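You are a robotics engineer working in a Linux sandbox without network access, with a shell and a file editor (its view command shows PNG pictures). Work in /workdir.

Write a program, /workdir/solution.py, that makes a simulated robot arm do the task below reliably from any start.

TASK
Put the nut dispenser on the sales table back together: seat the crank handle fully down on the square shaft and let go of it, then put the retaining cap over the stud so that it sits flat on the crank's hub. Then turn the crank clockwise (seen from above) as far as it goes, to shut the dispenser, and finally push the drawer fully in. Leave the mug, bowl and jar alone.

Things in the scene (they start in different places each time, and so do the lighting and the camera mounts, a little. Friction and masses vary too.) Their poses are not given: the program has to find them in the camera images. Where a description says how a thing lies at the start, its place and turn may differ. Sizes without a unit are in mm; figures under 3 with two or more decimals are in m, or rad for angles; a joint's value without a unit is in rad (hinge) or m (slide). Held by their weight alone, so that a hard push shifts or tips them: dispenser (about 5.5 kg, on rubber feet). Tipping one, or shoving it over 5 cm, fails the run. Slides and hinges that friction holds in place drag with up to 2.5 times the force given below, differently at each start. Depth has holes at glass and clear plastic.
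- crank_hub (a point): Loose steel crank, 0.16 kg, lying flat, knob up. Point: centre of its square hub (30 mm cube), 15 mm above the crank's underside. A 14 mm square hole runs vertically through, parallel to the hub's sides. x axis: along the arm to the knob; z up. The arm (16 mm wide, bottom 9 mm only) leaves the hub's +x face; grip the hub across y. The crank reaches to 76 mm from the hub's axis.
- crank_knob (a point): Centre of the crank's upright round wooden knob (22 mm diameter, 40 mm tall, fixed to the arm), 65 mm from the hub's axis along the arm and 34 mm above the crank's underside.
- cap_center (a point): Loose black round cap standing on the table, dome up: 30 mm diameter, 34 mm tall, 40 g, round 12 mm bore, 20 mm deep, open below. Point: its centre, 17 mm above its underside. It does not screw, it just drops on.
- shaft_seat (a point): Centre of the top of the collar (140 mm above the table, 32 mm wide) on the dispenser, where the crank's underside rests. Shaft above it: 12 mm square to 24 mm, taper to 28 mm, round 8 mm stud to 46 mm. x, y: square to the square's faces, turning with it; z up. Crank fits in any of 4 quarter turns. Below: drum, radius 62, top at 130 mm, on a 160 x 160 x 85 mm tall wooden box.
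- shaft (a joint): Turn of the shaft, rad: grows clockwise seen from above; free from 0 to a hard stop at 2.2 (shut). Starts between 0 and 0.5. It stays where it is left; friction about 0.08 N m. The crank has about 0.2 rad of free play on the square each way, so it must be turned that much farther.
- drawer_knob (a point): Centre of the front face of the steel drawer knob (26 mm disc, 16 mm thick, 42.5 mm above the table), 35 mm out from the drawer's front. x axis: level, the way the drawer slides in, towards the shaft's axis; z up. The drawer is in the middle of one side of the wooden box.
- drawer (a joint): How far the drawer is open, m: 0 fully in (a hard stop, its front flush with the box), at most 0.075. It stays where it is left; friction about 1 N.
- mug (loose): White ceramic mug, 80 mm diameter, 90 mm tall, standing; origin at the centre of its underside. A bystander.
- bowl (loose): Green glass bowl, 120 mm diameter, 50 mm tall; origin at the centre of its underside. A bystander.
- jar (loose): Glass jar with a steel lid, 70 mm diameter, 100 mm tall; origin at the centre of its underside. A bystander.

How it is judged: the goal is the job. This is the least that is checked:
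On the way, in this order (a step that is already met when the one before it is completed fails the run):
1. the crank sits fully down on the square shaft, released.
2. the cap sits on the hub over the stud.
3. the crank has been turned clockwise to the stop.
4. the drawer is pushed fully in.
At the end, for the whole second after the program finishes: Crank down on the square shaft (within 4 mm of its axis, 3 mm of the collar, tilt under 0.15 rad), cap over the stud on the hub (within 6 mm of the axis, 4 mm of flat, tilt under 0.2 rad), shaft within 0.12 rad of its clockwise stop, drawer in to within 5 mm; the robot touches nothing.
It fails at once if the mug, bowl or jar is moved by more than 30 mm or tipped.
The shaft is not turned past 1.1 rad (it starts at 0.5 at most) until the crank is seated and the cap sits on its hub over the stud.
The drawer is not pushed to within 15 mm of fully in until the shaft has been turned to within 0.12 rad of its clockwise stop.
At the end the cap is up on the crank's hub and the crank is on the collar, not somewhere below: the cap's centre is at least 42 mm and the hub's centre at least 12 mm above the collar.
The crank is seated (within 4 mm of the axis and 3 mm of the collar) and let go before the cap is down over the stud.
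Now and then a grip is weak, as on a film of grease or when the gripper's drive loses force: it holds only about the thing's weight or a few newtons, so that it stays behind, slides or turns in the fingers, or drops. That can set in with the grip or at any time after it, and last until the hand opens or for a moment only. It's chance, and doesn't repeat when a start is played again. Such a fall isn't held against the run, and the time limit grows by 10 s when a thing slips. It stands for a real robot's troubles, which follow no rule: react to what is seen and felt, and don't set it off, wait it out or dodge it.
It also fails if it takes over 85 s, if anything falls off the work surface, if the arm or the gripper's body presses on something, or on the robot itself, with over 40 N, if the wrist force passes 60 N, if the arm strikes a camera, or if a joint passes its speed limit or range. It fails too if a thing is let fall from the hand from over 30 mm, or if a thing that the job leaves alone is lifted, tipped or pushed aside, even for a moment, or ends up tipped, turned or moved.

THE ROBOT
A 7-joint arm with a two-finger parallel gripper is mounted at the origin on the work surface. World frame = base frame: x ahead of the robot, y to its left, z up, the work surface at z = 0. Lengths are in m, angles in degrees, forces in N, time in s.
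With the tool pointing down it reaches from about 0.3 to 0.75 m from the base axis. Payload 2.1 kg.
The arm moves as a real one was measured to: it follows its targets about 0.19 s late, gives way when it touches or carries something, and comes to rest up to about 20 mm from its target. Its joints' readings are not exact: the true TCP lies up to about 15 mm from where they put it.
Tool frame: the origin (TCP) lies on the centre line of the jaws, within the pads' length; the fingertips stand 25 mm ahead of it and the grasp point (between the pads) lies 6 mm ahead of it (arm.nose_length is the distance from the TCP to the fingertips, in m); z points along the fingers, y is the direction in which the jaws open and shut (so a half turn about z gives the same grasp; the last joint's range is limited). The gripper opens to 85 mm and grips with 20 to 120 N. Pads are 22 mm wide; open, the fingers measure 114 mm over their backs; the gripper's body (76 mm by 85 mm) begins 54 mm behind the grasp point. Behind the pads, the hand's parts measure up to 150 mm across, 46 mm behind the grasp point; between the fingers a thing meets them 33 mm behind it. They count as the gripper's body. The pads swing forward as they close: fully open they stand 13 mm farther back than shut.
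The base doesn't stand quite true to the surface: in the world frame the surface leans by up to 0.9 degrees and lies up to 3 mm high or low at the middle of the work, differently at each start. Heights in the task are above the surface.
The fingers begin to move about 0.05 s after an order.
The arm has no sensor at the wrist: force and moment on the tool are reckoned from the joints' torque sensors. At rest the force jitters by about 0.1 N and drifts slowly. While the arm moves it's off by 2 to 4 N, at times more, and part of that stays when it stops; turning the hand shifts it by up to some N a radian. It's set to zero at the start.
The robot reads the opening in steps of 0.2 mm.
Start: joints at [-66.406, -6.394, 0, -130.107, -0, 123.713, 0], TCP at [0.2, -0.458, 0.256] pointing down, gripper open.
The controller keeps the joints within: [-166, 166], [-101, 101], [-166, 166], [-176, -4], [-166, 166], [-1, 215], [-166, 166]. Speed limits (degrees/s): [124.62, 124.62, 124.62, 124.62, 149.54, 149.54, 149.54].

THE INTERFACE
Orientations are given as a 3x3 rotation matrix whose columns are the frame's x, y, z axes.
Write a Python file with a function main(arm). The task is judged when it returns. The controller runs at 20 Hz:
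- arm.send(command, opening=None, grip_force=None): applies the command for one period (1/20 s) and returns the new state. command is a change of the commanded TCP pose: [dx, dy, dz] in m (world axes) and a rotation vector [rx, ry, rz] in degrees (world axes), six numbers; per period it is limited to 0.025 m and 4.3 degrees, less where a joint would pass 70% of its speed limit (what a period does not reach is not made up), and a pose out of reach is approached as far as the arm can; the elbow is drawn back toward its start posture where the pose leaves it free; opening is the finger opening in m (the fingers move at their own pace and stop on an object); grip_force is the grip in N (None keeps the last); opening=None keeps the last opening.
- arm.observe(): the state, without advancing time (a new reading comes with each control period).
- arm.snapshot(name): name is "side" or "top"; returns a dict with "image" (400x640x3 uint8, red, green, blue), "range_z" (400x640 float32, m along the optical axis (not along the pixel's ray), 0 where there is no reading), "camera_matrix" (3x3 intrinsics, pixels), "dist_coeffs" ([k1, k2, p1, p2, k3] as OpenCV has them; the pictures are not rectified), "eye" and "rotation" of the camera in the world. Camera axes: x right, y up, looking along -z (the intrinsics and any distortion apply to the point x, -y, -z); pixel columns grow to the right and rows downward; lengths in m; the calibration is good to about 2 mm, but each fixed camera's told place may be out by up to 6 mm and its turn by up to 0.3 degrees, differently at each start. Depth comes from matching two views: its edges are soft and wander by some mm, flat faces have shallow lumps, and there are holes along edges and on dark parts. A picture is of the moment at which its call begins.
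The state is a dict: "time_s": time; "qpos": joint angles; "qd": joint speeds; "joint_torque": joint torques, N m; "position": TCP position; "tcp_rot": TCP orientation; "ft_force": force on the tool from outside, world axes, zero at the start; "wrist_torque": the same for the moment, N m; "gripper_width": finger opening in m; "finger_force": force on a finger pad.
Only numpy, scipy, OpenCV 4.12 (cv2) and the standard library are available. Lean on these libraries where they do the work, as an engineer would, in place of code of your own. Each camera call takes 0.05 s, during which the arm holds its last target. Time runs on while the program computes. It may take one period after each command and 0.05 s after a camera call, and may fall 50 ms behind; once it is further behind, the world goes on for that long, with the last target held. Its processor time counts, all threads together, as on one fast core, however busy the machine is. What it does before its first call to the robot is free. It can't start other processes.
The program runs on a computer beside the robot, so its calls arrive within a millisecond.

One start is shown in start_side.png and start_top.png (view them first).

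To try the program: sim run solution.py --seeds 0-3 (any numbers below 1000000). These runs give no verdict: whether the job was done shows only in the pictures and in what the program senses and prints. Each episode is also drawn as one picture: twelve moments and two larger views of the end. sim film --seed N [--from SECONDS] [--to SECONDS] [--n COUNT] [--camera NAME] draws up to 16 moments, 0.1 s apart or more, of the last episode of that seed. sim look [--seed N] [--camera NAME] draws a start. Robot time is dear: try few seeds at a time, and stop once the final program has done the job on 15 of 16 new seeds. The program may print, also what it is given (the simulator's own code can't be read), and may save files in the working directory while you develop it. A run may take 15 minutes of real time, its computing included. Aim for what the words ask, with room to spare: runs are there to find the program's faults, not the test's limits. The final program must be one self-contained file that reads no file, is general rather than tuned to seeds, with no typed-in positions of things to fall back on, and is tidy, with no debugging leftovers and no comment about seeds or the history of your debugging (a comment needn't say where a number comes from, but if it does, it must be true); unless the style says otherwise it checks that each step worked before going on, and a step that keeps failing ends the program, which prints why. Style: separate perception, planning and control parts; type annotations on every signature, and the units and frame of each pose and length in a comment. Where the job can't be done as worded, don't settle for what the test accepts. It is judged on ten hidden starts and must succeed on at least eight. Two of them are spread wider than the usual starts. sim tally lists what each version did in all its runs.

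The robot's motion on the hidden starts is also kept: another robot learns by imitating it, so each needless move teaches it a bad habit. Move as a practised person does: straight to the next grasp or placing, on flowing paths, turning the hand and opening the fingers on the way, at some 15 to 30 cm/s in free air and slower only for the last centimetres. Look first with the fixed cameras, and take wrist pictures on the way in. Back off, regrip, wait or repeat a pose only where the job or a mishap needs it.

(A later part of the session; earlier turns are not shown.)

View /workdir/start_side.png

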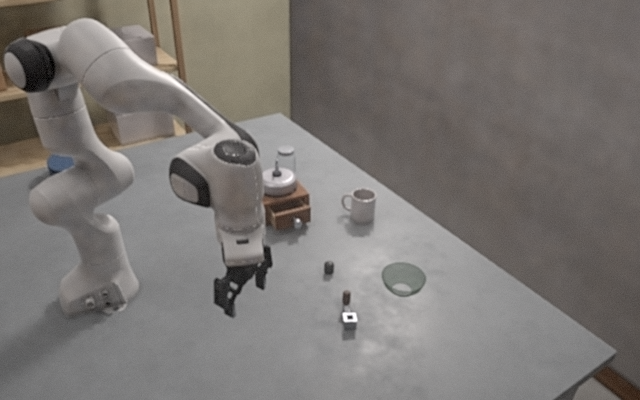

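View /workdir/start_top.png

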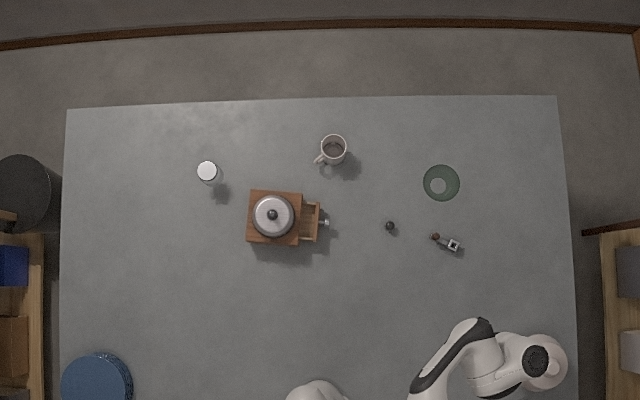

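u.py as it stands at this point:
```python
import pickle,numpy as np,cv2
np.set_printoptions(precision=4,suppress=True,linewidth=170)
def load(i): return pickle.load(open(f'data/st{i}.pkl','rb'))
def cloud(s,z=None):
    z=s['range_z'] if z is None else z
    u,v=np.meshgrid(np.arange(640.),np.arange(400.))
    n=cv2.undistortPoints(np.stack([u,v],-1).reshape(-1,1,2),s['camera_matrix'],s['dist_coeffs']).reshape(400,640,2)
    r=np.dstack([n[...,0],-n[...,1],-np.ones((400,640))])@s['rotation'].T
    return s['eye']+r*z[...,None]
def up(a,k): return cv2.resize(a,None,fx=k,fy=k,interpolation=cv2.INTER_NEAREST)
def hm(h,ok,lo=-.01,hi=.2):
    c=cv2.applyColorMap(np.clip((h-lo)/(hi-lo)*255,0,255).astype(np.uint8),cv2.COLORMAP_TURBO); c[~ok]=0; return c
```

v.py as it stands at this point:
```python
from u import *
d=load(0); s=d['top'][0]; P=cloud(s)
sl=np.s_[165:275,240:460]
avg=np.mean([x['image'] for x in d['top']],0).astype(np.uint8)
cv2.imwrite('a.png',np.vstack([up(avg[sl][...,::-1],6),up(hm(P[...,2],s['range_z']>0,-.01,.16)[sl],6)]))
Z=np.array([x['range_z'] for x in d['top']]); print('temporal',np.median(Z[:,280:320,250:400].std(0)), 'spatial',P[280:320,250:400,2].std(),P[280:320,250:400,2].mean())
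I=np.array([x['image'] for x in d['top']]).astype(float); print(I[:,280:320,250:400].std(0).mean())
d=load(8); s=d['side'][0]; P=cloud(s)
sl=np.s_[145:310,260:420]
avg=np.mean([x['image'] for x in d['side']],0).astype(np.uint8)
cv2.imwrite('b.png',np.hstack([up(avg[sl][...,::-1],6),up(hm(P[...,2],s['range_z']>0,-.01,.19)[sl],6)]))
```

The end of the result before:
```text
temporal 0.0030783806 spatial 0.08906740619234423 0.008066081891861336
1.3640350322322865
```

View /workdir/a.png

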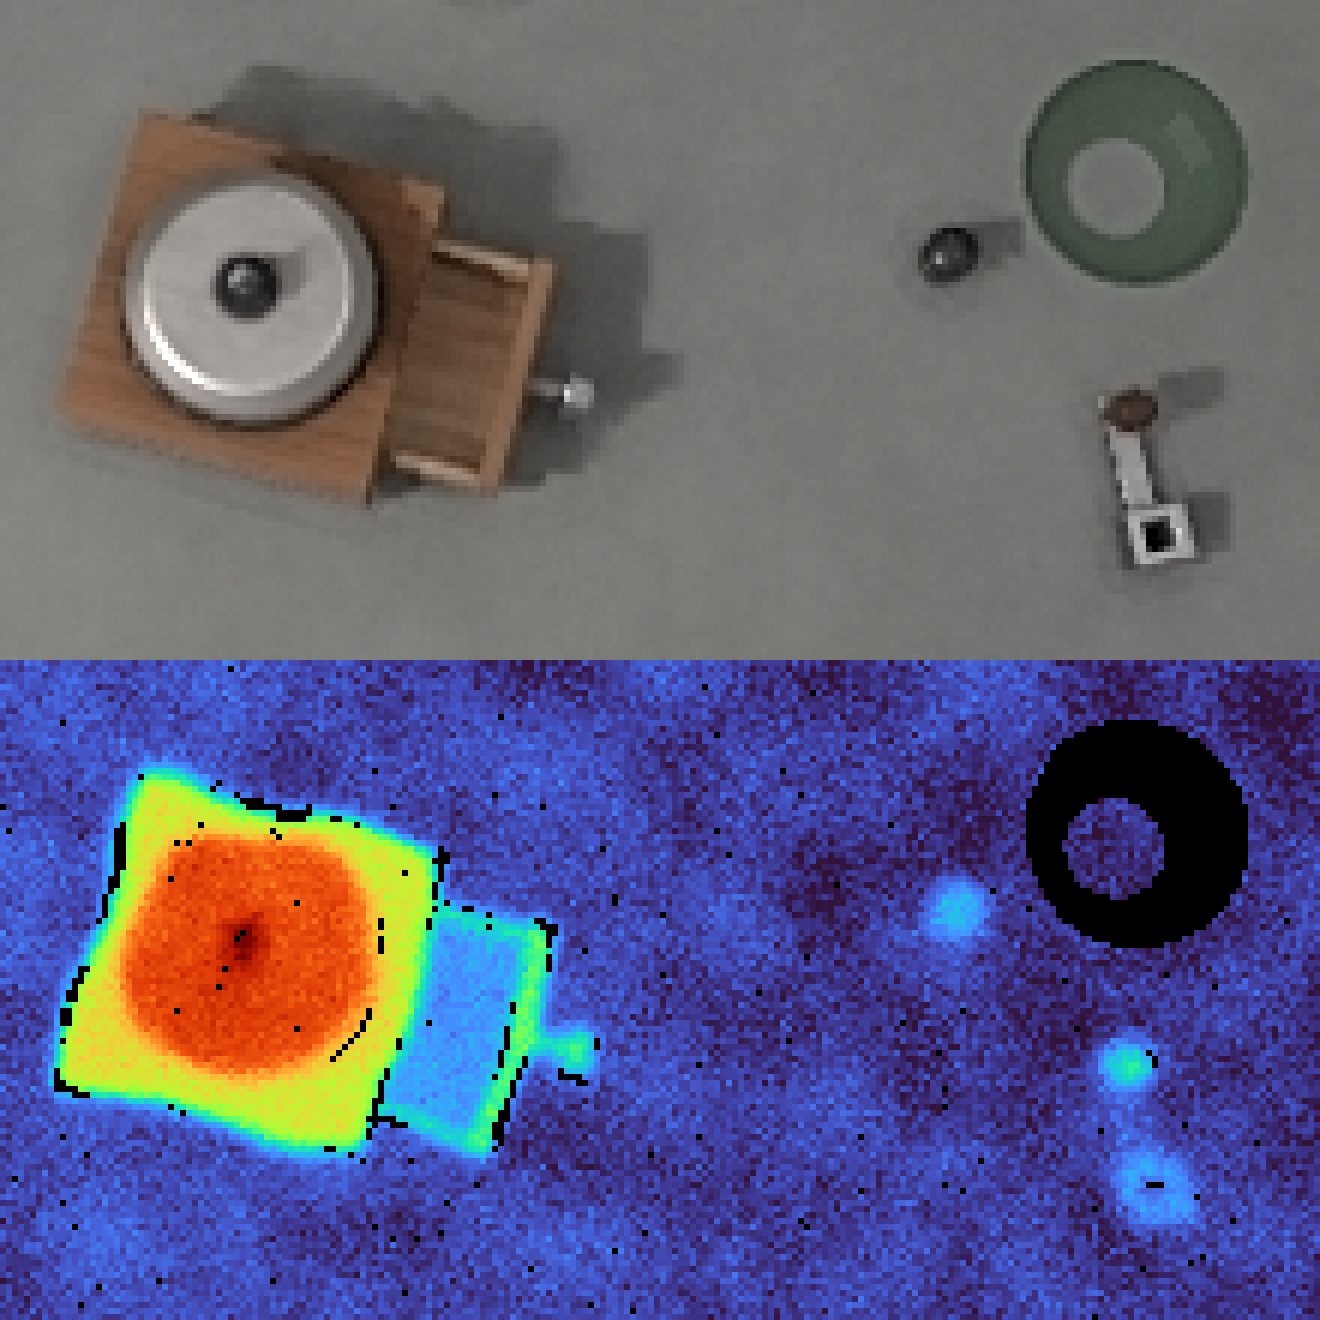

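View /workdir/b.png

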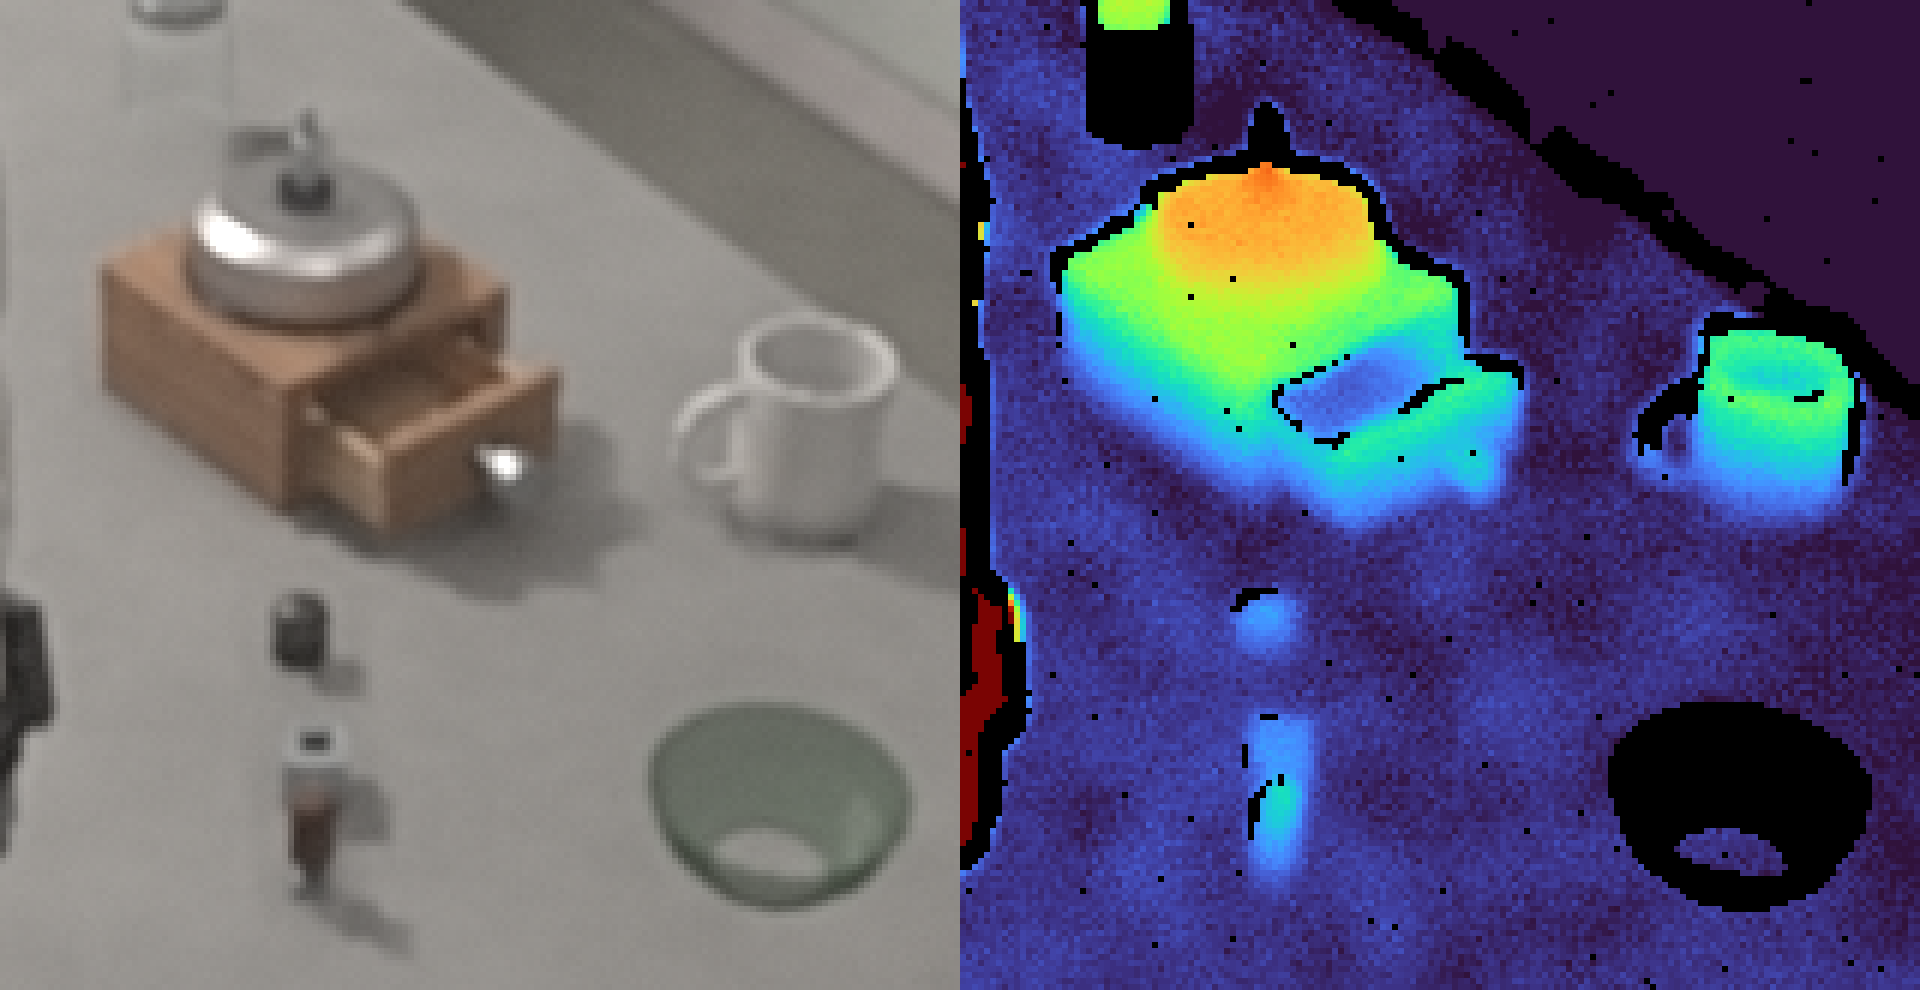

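```bash
cd /workdir; cat > ex1.py <<'E'
import numpy as np, pickle
from scipy.spatial.transform import Rotation as Ro
def down(yaw):
    c,s=np.cos(np.radians(yaw)),np.sin(np.radians(yaw)); return np.array([[c,s,0],[s,-c,0],[0,0,-1.]])
def main(arm):
    s=arm.observe(); C=dict(p=s['position'].copy(),R=s['tcp_rot'].copy()); log=[]; snaps=[]
    def step(p,R,o=None):
        s=arm.send(np.r_[p-C['p'],Ro.from_matrix(R@C['R'].T).as_rotvec(degrees=True)],o); C['p']=p;C['R']=R
        log.append((p,R,s)); return s
    def go(p,yaw,T,o=None,hold=.6):
        p0,R0=C['p'],C['R']; rv=Ro.from_matrix(down(yaw)@R0.T).as_rotvec(); n=int(T*20)
        for i in range(1,n+1):
            u=i/n; u=u*u*(3-2*u); step(p0+(np.array(p)-p0)*u,Ro.from_rotvec(rv*u).as_matrix()@R0,o)
        for i in range(int(hold*20)): step(C['p'],C['R'],o)
    def snap(): snaps.append((arm.observe(),arm.snapshot('top'),arm.snapshot('side')))
    snap()
    go([.36,-.22,.12],-30,1.6); snap()
    go([.36,-.22,.06],-30,.8); snap()
    for y in (15,60,105): go([.36,-.22,.06],y,1.); snap()
    go([.36,-.22,.06],105,.2,.03); snap()
    for y in (60,15,-30): go([.36,-.22,.06],y,1.); snap()
    go([.36,-.22,.06],-30,.2,.0); snap()
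    go([.38,-.22,.06],-30,2.);go([.36,-.22,.06],-30,2.)
    go([.36,-.20,.06],-30,2.);go([.36,-.22,.06],-30,2.)
    go([.36,-.22,.04],-30,2.);go([.36,-.22,.06],-30,2.)
    go([.4,-.15,.25],-30,1.2,.03,0)
    go([.56,.08,.24],-30,1.5); snap()
    for y in (-75,-120): go([.56,.08,.24],y,1.); snap()
    pickle.dump((log,snaps),open('data/ex1.pkl','wb'))
E
sim run ex1.py --seeds 0
cat >> u.py <<'E'
def proj(s,p):
    q=(np.atleast_2d(p)-s['eye'])@s['rotation']*[1,-1,-1]
    return cv2.projectPoints(q,np.zeros(3),np.zeros(3),s['camera_matrix'],s['dist_coeffs'])[0][:,0]
def plot(panels,fn,W=1700,H=200):
    out=[]
    for name,t,Y in panels:
        Y=np.asarray(Y,float).reshape(len(t),-1); t=np.asarray(t); im=np.full((H,W,3),255,np.uint8); lo,hi=np.nanmin(Y),np.nanmax(Y)+1e-9
        fy=lambda y:H-8-(y-lo)/(hi-lo)*(H-16); fx=lambda x:50+(x-t[0])/(t[-1]-t[0])*(W-55)
        st=10**np.floor(np.log10((hi-lo)/2)); st*= 2 if (hi-lo)/st>9 else 1
        for g in np.arange(np.ceil(lo/st)*st,hi,st):
            cv2.line(im,(50,int(fy(g))),(W,int(fy(g))),(220,220,220)); cv2.putText(im,f'{g:.3g}',(0,int(fy(g))+4),0,.4,(0,0,0))
        for g in np.arange(np.ceil(t[0]),t[-1]):
            cv2.line(im,(int(fx(g)),0),(int(fx(g)),H),(230,230,230)); cv2.putText(im,f'{g:.0f}',(int(fx(g)),H-2),0,.35,(0,0,0))
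        for k in range(Y.shape[1]):
            cv2.polylines(im,[np.c_[fx(t),fy(Y[:,k])].astype(np.int32)],False,[(0,0,220),(0,160,0),(220,0,0),(0,160,200),(200,0,200),(150,150,0),(0,0,0)][k%7],1,cv2.LINE_AA)
        cv2.putText(im,name,(60,14),0,.5,(0,0,0)); im[-1]=0; out.append(im)
    cv2.imwrite(fn,np.vstack(out))
E
cat > v.py <<'E'
from u import *
from scipy.spatial.transform import Rotation as Ro
log,sn=pickle.load(open('data/ex1.pkl','rb'))
t=[l[2]['time_s'] for l in log]; c=np.array([l[0] for l in log]); p=np.array([l[2]['position'] for l in log])
cd=np.vstack([c[[0]*4],c[:-4]])
plot([('cmd',t,c),('err(delayed) mm',t,(p-cd)*1e3),('rot err',t,[Ro.from_matrix(l[2]['tcp_rot']@log[max(i-4,0)][1].T).as_rotvec(degrees=True) for i,l in enumerate(log)]),('F',t,[l[2]['ft_force'] for l in log]),('T',t,[l[2]['wrist_torque'] for l in log]),('w',t,[l[2]['gripper_width'] for l in log])],'a.png')
ims=[]
for st,top,side in sn:
    u=proj(side,st['position'])[0]; im=cv2.getRectSubPix(side['image'],(70,80),(round(u[0])+.5,round(u[1])-15.5))
    im=up(im,5); cv2.circle(im,(175,int(55.5*5)),3,(255,0,0),-1); ims.append(im)
ims+= [ims[0]*0]*(15-len(ims))
cv2.imwrite('b.png',np.vstack([np.hstack(ims[i*5:i*5+5]) for i in range(3)])[...,::-1])
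ims=[]
for st,top,side in sn:
    u=proj(top,st['position'])[0]; im=cv2.getRectSubPix(top['image'],(116,116),(round(u[0])+.5,round(u[1])+.5))
    im=up(im,3); cv2.circle(im,(174,174),3,(255,0,0),-1); ims.append(im)
ims+= [ims[0]*0]*(15-len(ims))
cv2.imwrite('c.png',np.vstack([np.hstack(ims[i*5:i*5+5]) for i in range(3)])[...,::-1])
E
python3 v.py; ls pics
```

View /workdir/a.png

View /workdir/b.png

View /workdir/c.png

```text
seed 0: ran (39.6 s)
  peaks (forces smoothed over 0.04 s; joint_speed as a share of its limit): {'wrist_N': 1.13, 'joint_speed': 0.44}
seed 0 drawn, picture: /workdir/pics/film_17_0.png
1 run
film_17_0.png
```

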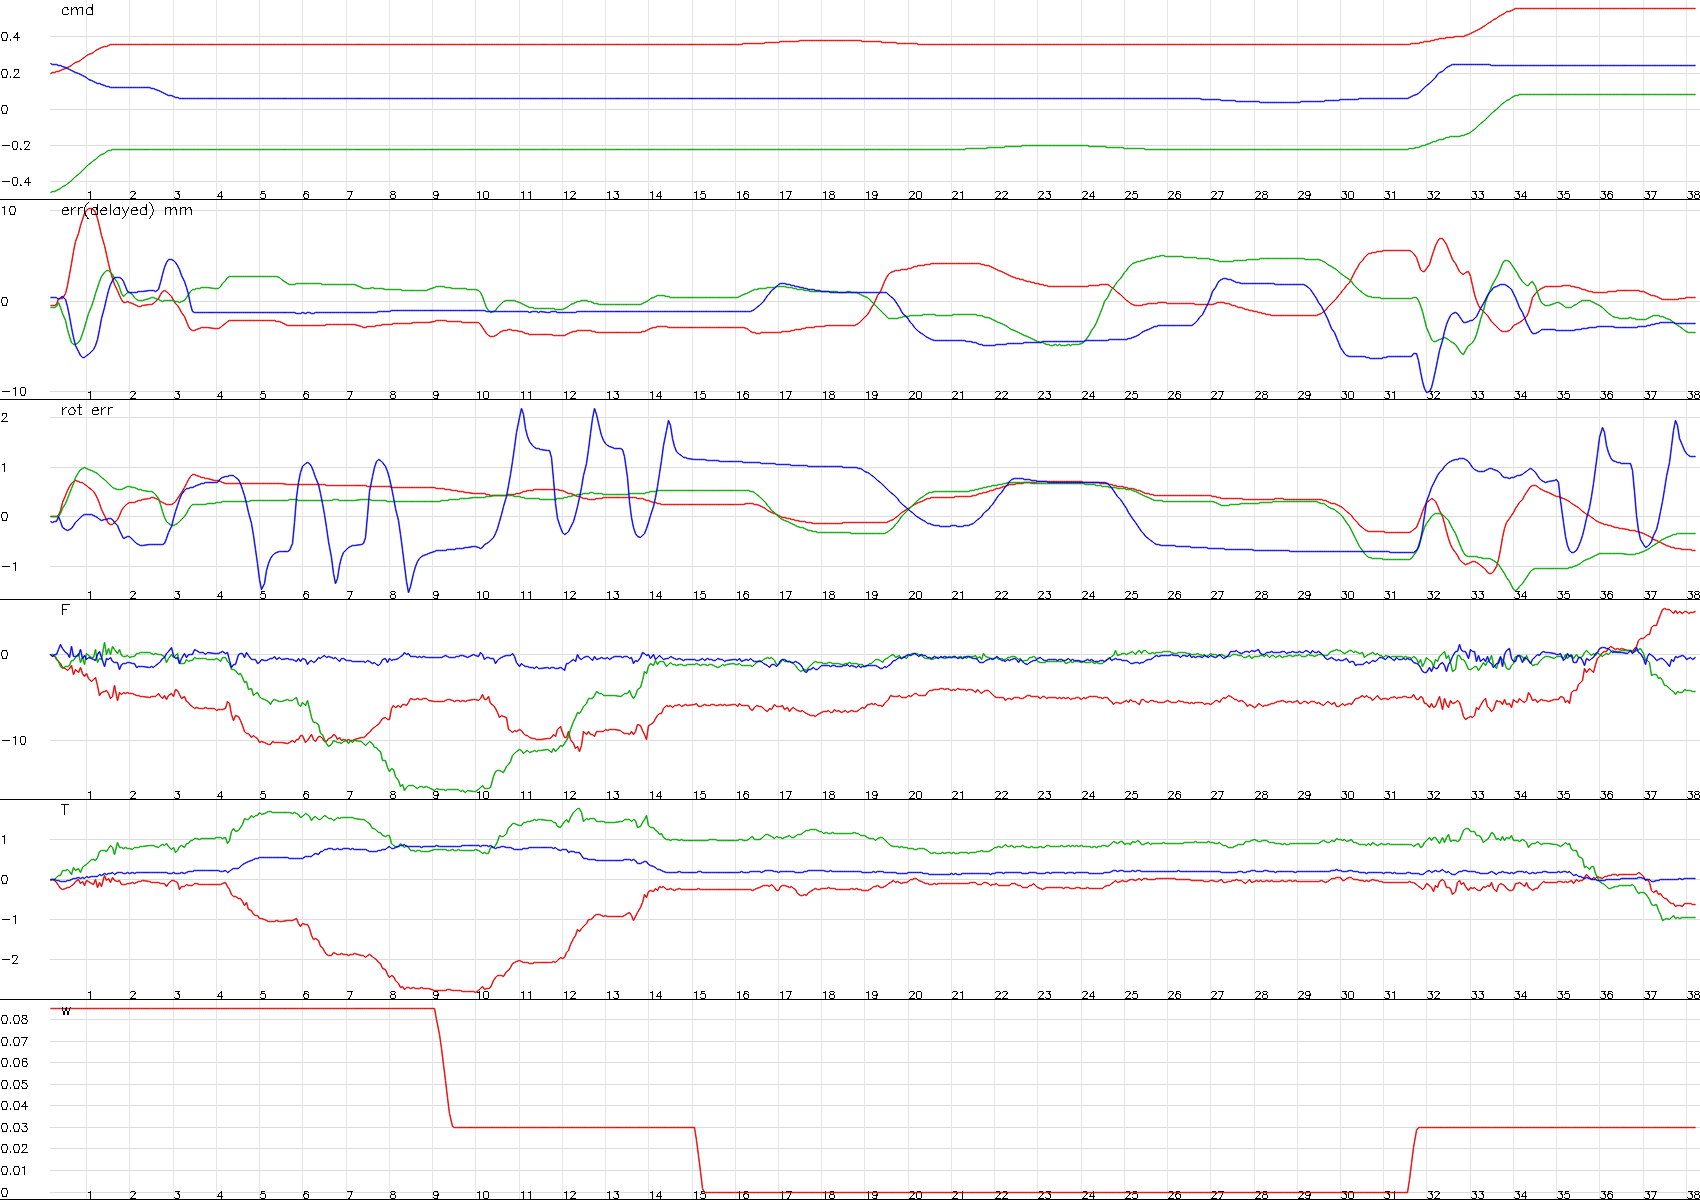

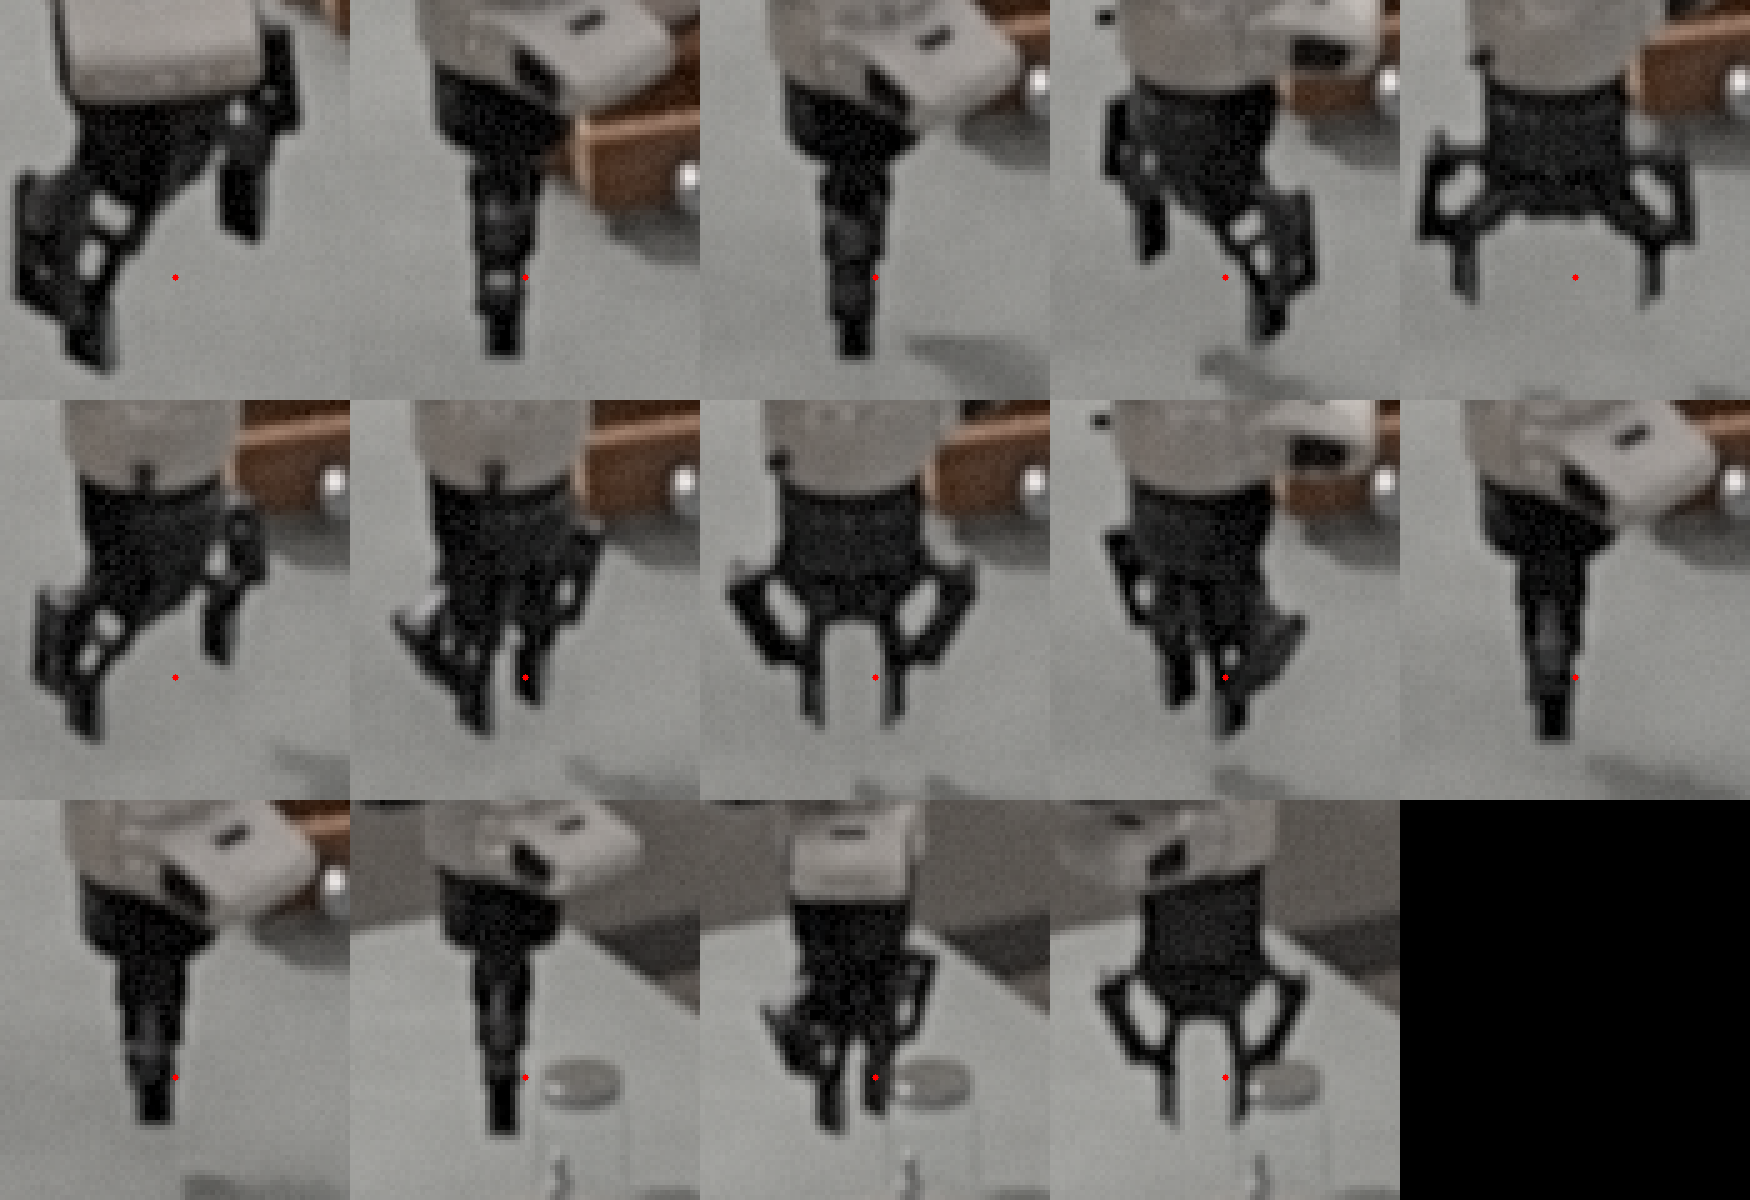

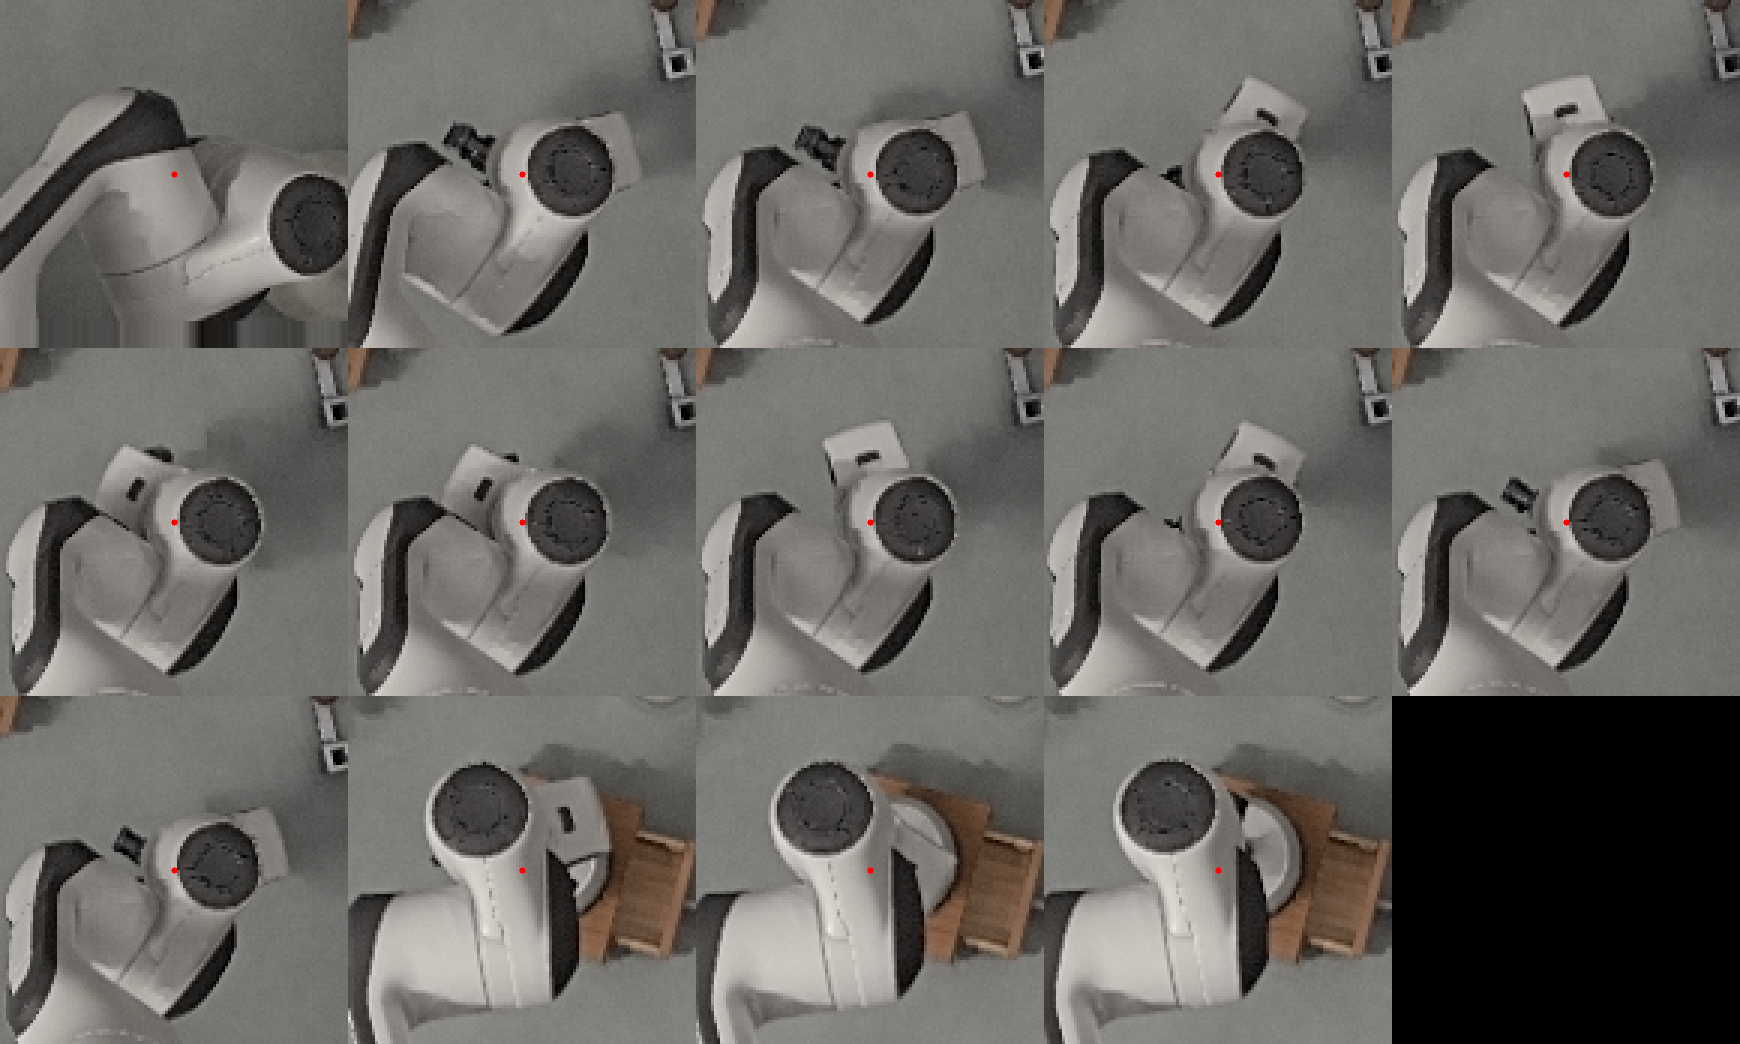

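```bash
cd /workdir; mkdir -p src; cat > src/a_geom.py <<'E'
"""Reassemble the nut dispenser: seat the crank, cap it, turn it shut, push the drawer in.

Conventions: lengths in m, angles in rad, forces in N, times in s. "World" is the robot's base
frame. A yaw is counter-clockwise from world x, seen from above. A height is above the table.
Pixels are (column, row).

The joint readings and the cameras' told poses are each off by more than the parts' clearances.
So the program keeps one least-squares estimate of those errors and of where the parts are, and
feeds it pictures of its own hand as it moves. Touch finishes each step.
"""
from __future__ import annotations

from dataclasses import dataclass, field
from typing import Any, Callable, Iterable, Sequence

import cv2
import numpy as np
from scipy import ndimage
from scipy.interpolate import CubicSpline
from scipy.spatial.transform import Rotation

Array = np.ndarray
cv2.setNumThreads(1)

# ==================================================================================================
# Geometry of the parts and the robot (m, rad)
# ==================================================================================================

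HUB_SIZE = 0.030
HOLE_SIZE = 0.014
KNOB_REACH, KNOB_RADIUS, KNOB_BOTTOM, KNOB_TOP = 0.065, 0.011, 0.014, 0.054  # crank frame
CAP_RADIUS, CAP_HEIGHT = 0.015, 0.034
COLLAR_RADIUS, COLLAR_HEIGHT, DRUM_HEIGHT = 0.016, 0.140, 0.130
SQUARE_TOP, STUD_TOP = 0.028, 0.046  # above the collar; the square includes its taper
BOX_HALF, BOX_HEIGHT = 0.080, 0.085
DRAWER_HALF, DRAWER_TOP, DRAWER_TRAVEL = 0.060, 0.075, 0.075
PULL_OUT, PULL_HEIGHT = 0.035, 0.0425  # face of the drawer's knob: from the drawer front; height
BOWL_HEIGHT = 0.050
SHAFT_START, SHAFT_STOP, CRANK_PLAY = 0.25, 2.2, 0.2  # clockwise; the start is the middle of its range

NOSE = 0.025  # TCP to the shut fingertips
PAD_HALF_WIDTH, PAD_THICKNESS = 0.011, 0.008
WRIST_LIMIT = np.radians(158.0)  # usable range of the last joint, each way
# Modified Denavit-Hartenberg rows of the arm: a, d, alpha.
DH = ((0.0, 0.333, 0.0), (0.0, 0.0, -np.pi / 2), (0.0, 0.316, np.pi / 2), (0.0825, 0.0, np.pi / 2),
      (-0.0825, 0.384, -np.pi / 2), (0.0, 0.0, np.pi / 2), (0.088, 0.0, np.pi / 2))


class Failure(Exception):
    """A step could not be done; the message says why."""


@dataclass(frozen=True)
class Pose:
    """A frame in its parent frame (the world unless said otherwise): origin in m, axes as columns."""
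    p: Array
    R: Array

    def apply(self, points: Array) -> Array:
        """Points of this frame in the parent frame, m."""
        return np.asarray(points) @ self.R.T + self.p

    def local(self, points: Array) -> Array:
        """Points of the parent frame in this frame, m."""
        return (np.asarray(points) - self.p) @ self.R


def vec(*values: float) -> Array:
    return np.array(values, float)


def wrap(angle: float) -> float:
    return (angle + np.pi) % (2 * np.pi) - np.pi


def heading(yaw: float) -> Array:
    """Level unit vector at a yaw."""
    return vec(np.cos(yaw), np.sin(yaw), 0.0)


def yaw_of(direction: Array) -> float:
    return float(np.arctan2(direction[1], direction[0]))


def rotation(rotvec: Array) -> Array:
    return cv2.Rodrigues(np.asarray(rotvec, float))[0]


def rotvec(matrix: Array) -> Array:
    return Rotation.from_matrix(matrix).as_rotvec()


def link_frames(q: Array) -> list[Pose]:
    """World frames of the seven links at joint angles q (rad); each z axis is a joint's axis."""
    frames, p, R = [], np.zeros(3), np.eye(3)
    for (a, d, alpha), angle in zip(DH, q):
        ca, sa, c, s = np.cos(alpha), np.sin(alpha), np.cos(angle), np.sin(angle)
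        p = p + R @ (a, -sa * d, ca * d)
        R = R @ np.array([[c, -s, 0.0], [s * ca, c * ca, -sa], [s * sa, c * sa, ca]])
        frames.append(Pose(p, R))
    return frames


def cuboid(x: tuple[float, float], y: tuple[float, float], z: tuple[float, float]) -> Array:
    """Corners of a box given by its extents, m."""
    return np.array([(i, j, k) for i in x for j in y for k in z])


def lathe(profile: Iterable[tuple[float, float]], x: float = 0.0) -> Array:
    """Points on a round body with an axis along z through (x, 0); profile is (radius, z) pairs, m."""
    a = np.linspace(0, 2 * np.pi, 24, endpoint=False)
    return np.vstack([np.c_[x + r * np.cos(a), r * np.sin(a), np.full(a.size, z)] for r, z in profile])


# Convex outlines, each in its part's frame: origin in the middle of the underside, z up.
CAP_SHAPE = lathe([(CAP_RADIUS, 0.0), (CAP_RADIUS, 0.027), (0.011, 0.032), (0.005, CAP_HEIGHT)])
KNOB_SHAPE = lathe([(KNOB_RADIUS, KNOB_BOTTOM), (KNOB_RADIUS, 0.050), (0.007, KNOB_TOP)], KNOB_REACH)
HOLE_SHAPE = cuboid((-HOLE_SIZE / 2, HOLE_SIZE / 2), (-HOLE_SIZE / 2, HOLE_SIZE / 2), (HUB_SIZE, HUB_SIZE))
COLLAR_SHAPE = lathe([(COLLAR_RADIUS, DRUM_HEIGHT), (COLLAR_RADIUS, COLLAR_HEIGHT)])
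E
cat > t1.py <<'E'
exec(open('src/a_geom.py').read().replace('from __future__ import annotations',''))
from u import *
log,sn=pickle.load(open('data/ex1.pkl','rb'))
for st,_,_ in sn[::3]:
    f=link_frames(np.radians(st['qpos']))[6]; print(f.local(st['position']), (f.R.T@st['tcp_rot'])[0], st['qpos'])
# depth planes
for i in range(16):
    d=load(i); o=[]
    for n in('top','side'):
        Z=np.array([x['range_z'] for x in d[n]]); z=np.where((Z>0).all(0),Z.mean(0),0); P=cloud(d[n][0],z)[z>0]
        P=P[(P[:,0]>.2)&(P[:,0]<.8)&(abs(P[:,1])<.55)&(abs(P[:,2])<.03)]; A=np.c_[np.ones(len(P)),P[:,0]-.5,P[:,1]]; w=np.ones(len(P),bool)
        for k in range(5): c=np.linalg.lstsq(A[w],P[w,2],rcond=None)[0]; r=P[:,2]-A@c; w=abs(r)<2.5*r[w].std()
        o+=[*(c*1e3),r[w].std()*1e3]
    print(i,np.round(o,1))
ims=[]
for st,top,side in sn[:2]+sn[-2:]:
  for s in (top,side):
    f=link_frames(np.radians(st['qpos']))[6]; u=proj(s,f.apply([0,0,-.075]))[0]; im=cv2.getRectSubPix(s['image'],(70,70),(round(u[0])+.5,round(u[1])+.5)); ims.append(up(im,6))
cv2.imwrite('a.png',np.vstack([np.hstack(ims[0::2]),np.hstack(ims[1::2])])[...,::-1])
E
python3 t1.py
```

View /workdir/a.png

```text
[-0.     -0.      0.2554] [1. 0. 0.] [ -66.406    -5.8106    0.0003 -130.0587   -0.0004  123.7164    0.0003]
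[ 0.     -0.      0.2554] [1. 0. 0.] [ -38.4622    5.5222    6.7793 -152.382    -0.6383  157.2368  -45.4238]
[0.     0.     0.2554] [ 1. -0.  0.] [ -36.6338    5.5222    4.9324 -152.314    -0.6385  157.2365 -135.5121]
[-0.     -0.      0.2554] [1. 0. 0.] [ -27.9928    5.5222   -3.4263 -152.3127    0.671   157.2366   -3.2073]
[-0.     -0.      0.2554] [ 1. -0. -0.] [   1.5095    5.4166    6.6688 -118.9529   -1.1773  125.0392   82.73  ]
0 [ 3.   0.  10.4  2.7 -3.5 -1.8 11.7  2. ]
1 [ -6.7 -13.9   4.2   2.7  -0.6 -14.1   0.1   2. ]
2 [ 2.4 -0.1 13.9  2.8  5.3  2.9 17.4  2.1]
3 [ 2.7  5.7 11.3  2.7 -2.   8.  14.7  2. ]
4 [ -1.1 -11.3  -1.6   2.8   4.2 -12.1   2.6   2. ]
5 [ 6.7 14.5  2.1  2.8 -6.4 16.   0.2  2.1]
6 [-4.9  9.7 11.1  2.8  1.2  8.3 14.3  2.2]
7 [ 2.2 -5.1 -1.   2.7 -3.9 -7.2 -1.1  2.2]
8 [  4.7  -8.1  -6.3   2.8  -1.2 -10.9   0.8   2.1]
9 [-3.  -9.3 -1.7  2.8  5.1 -7.   3.8  2. ]
10 [ 10.9  -9.6   8.9   2.7   2.5 -13.4  11.5   2.1]
11 [-0.3 11.7 -4.2  2.8 -1.2 11.5 -4.2  2.2]
12 [-0.9  2.7 -6.9  2.9  0.2  6.2 -1.2  2.3]
13 [  6.1  -5.    4.3   2.9   2.2 -11.4   5.9   2.1]
14 [-0.8  8.7 -7.2  2.8 -3.3  9.9 -5.6  2.2]
15 [-2.  -1.  14.3  2.9 -4.7  0.2 13.4  2.1]
```

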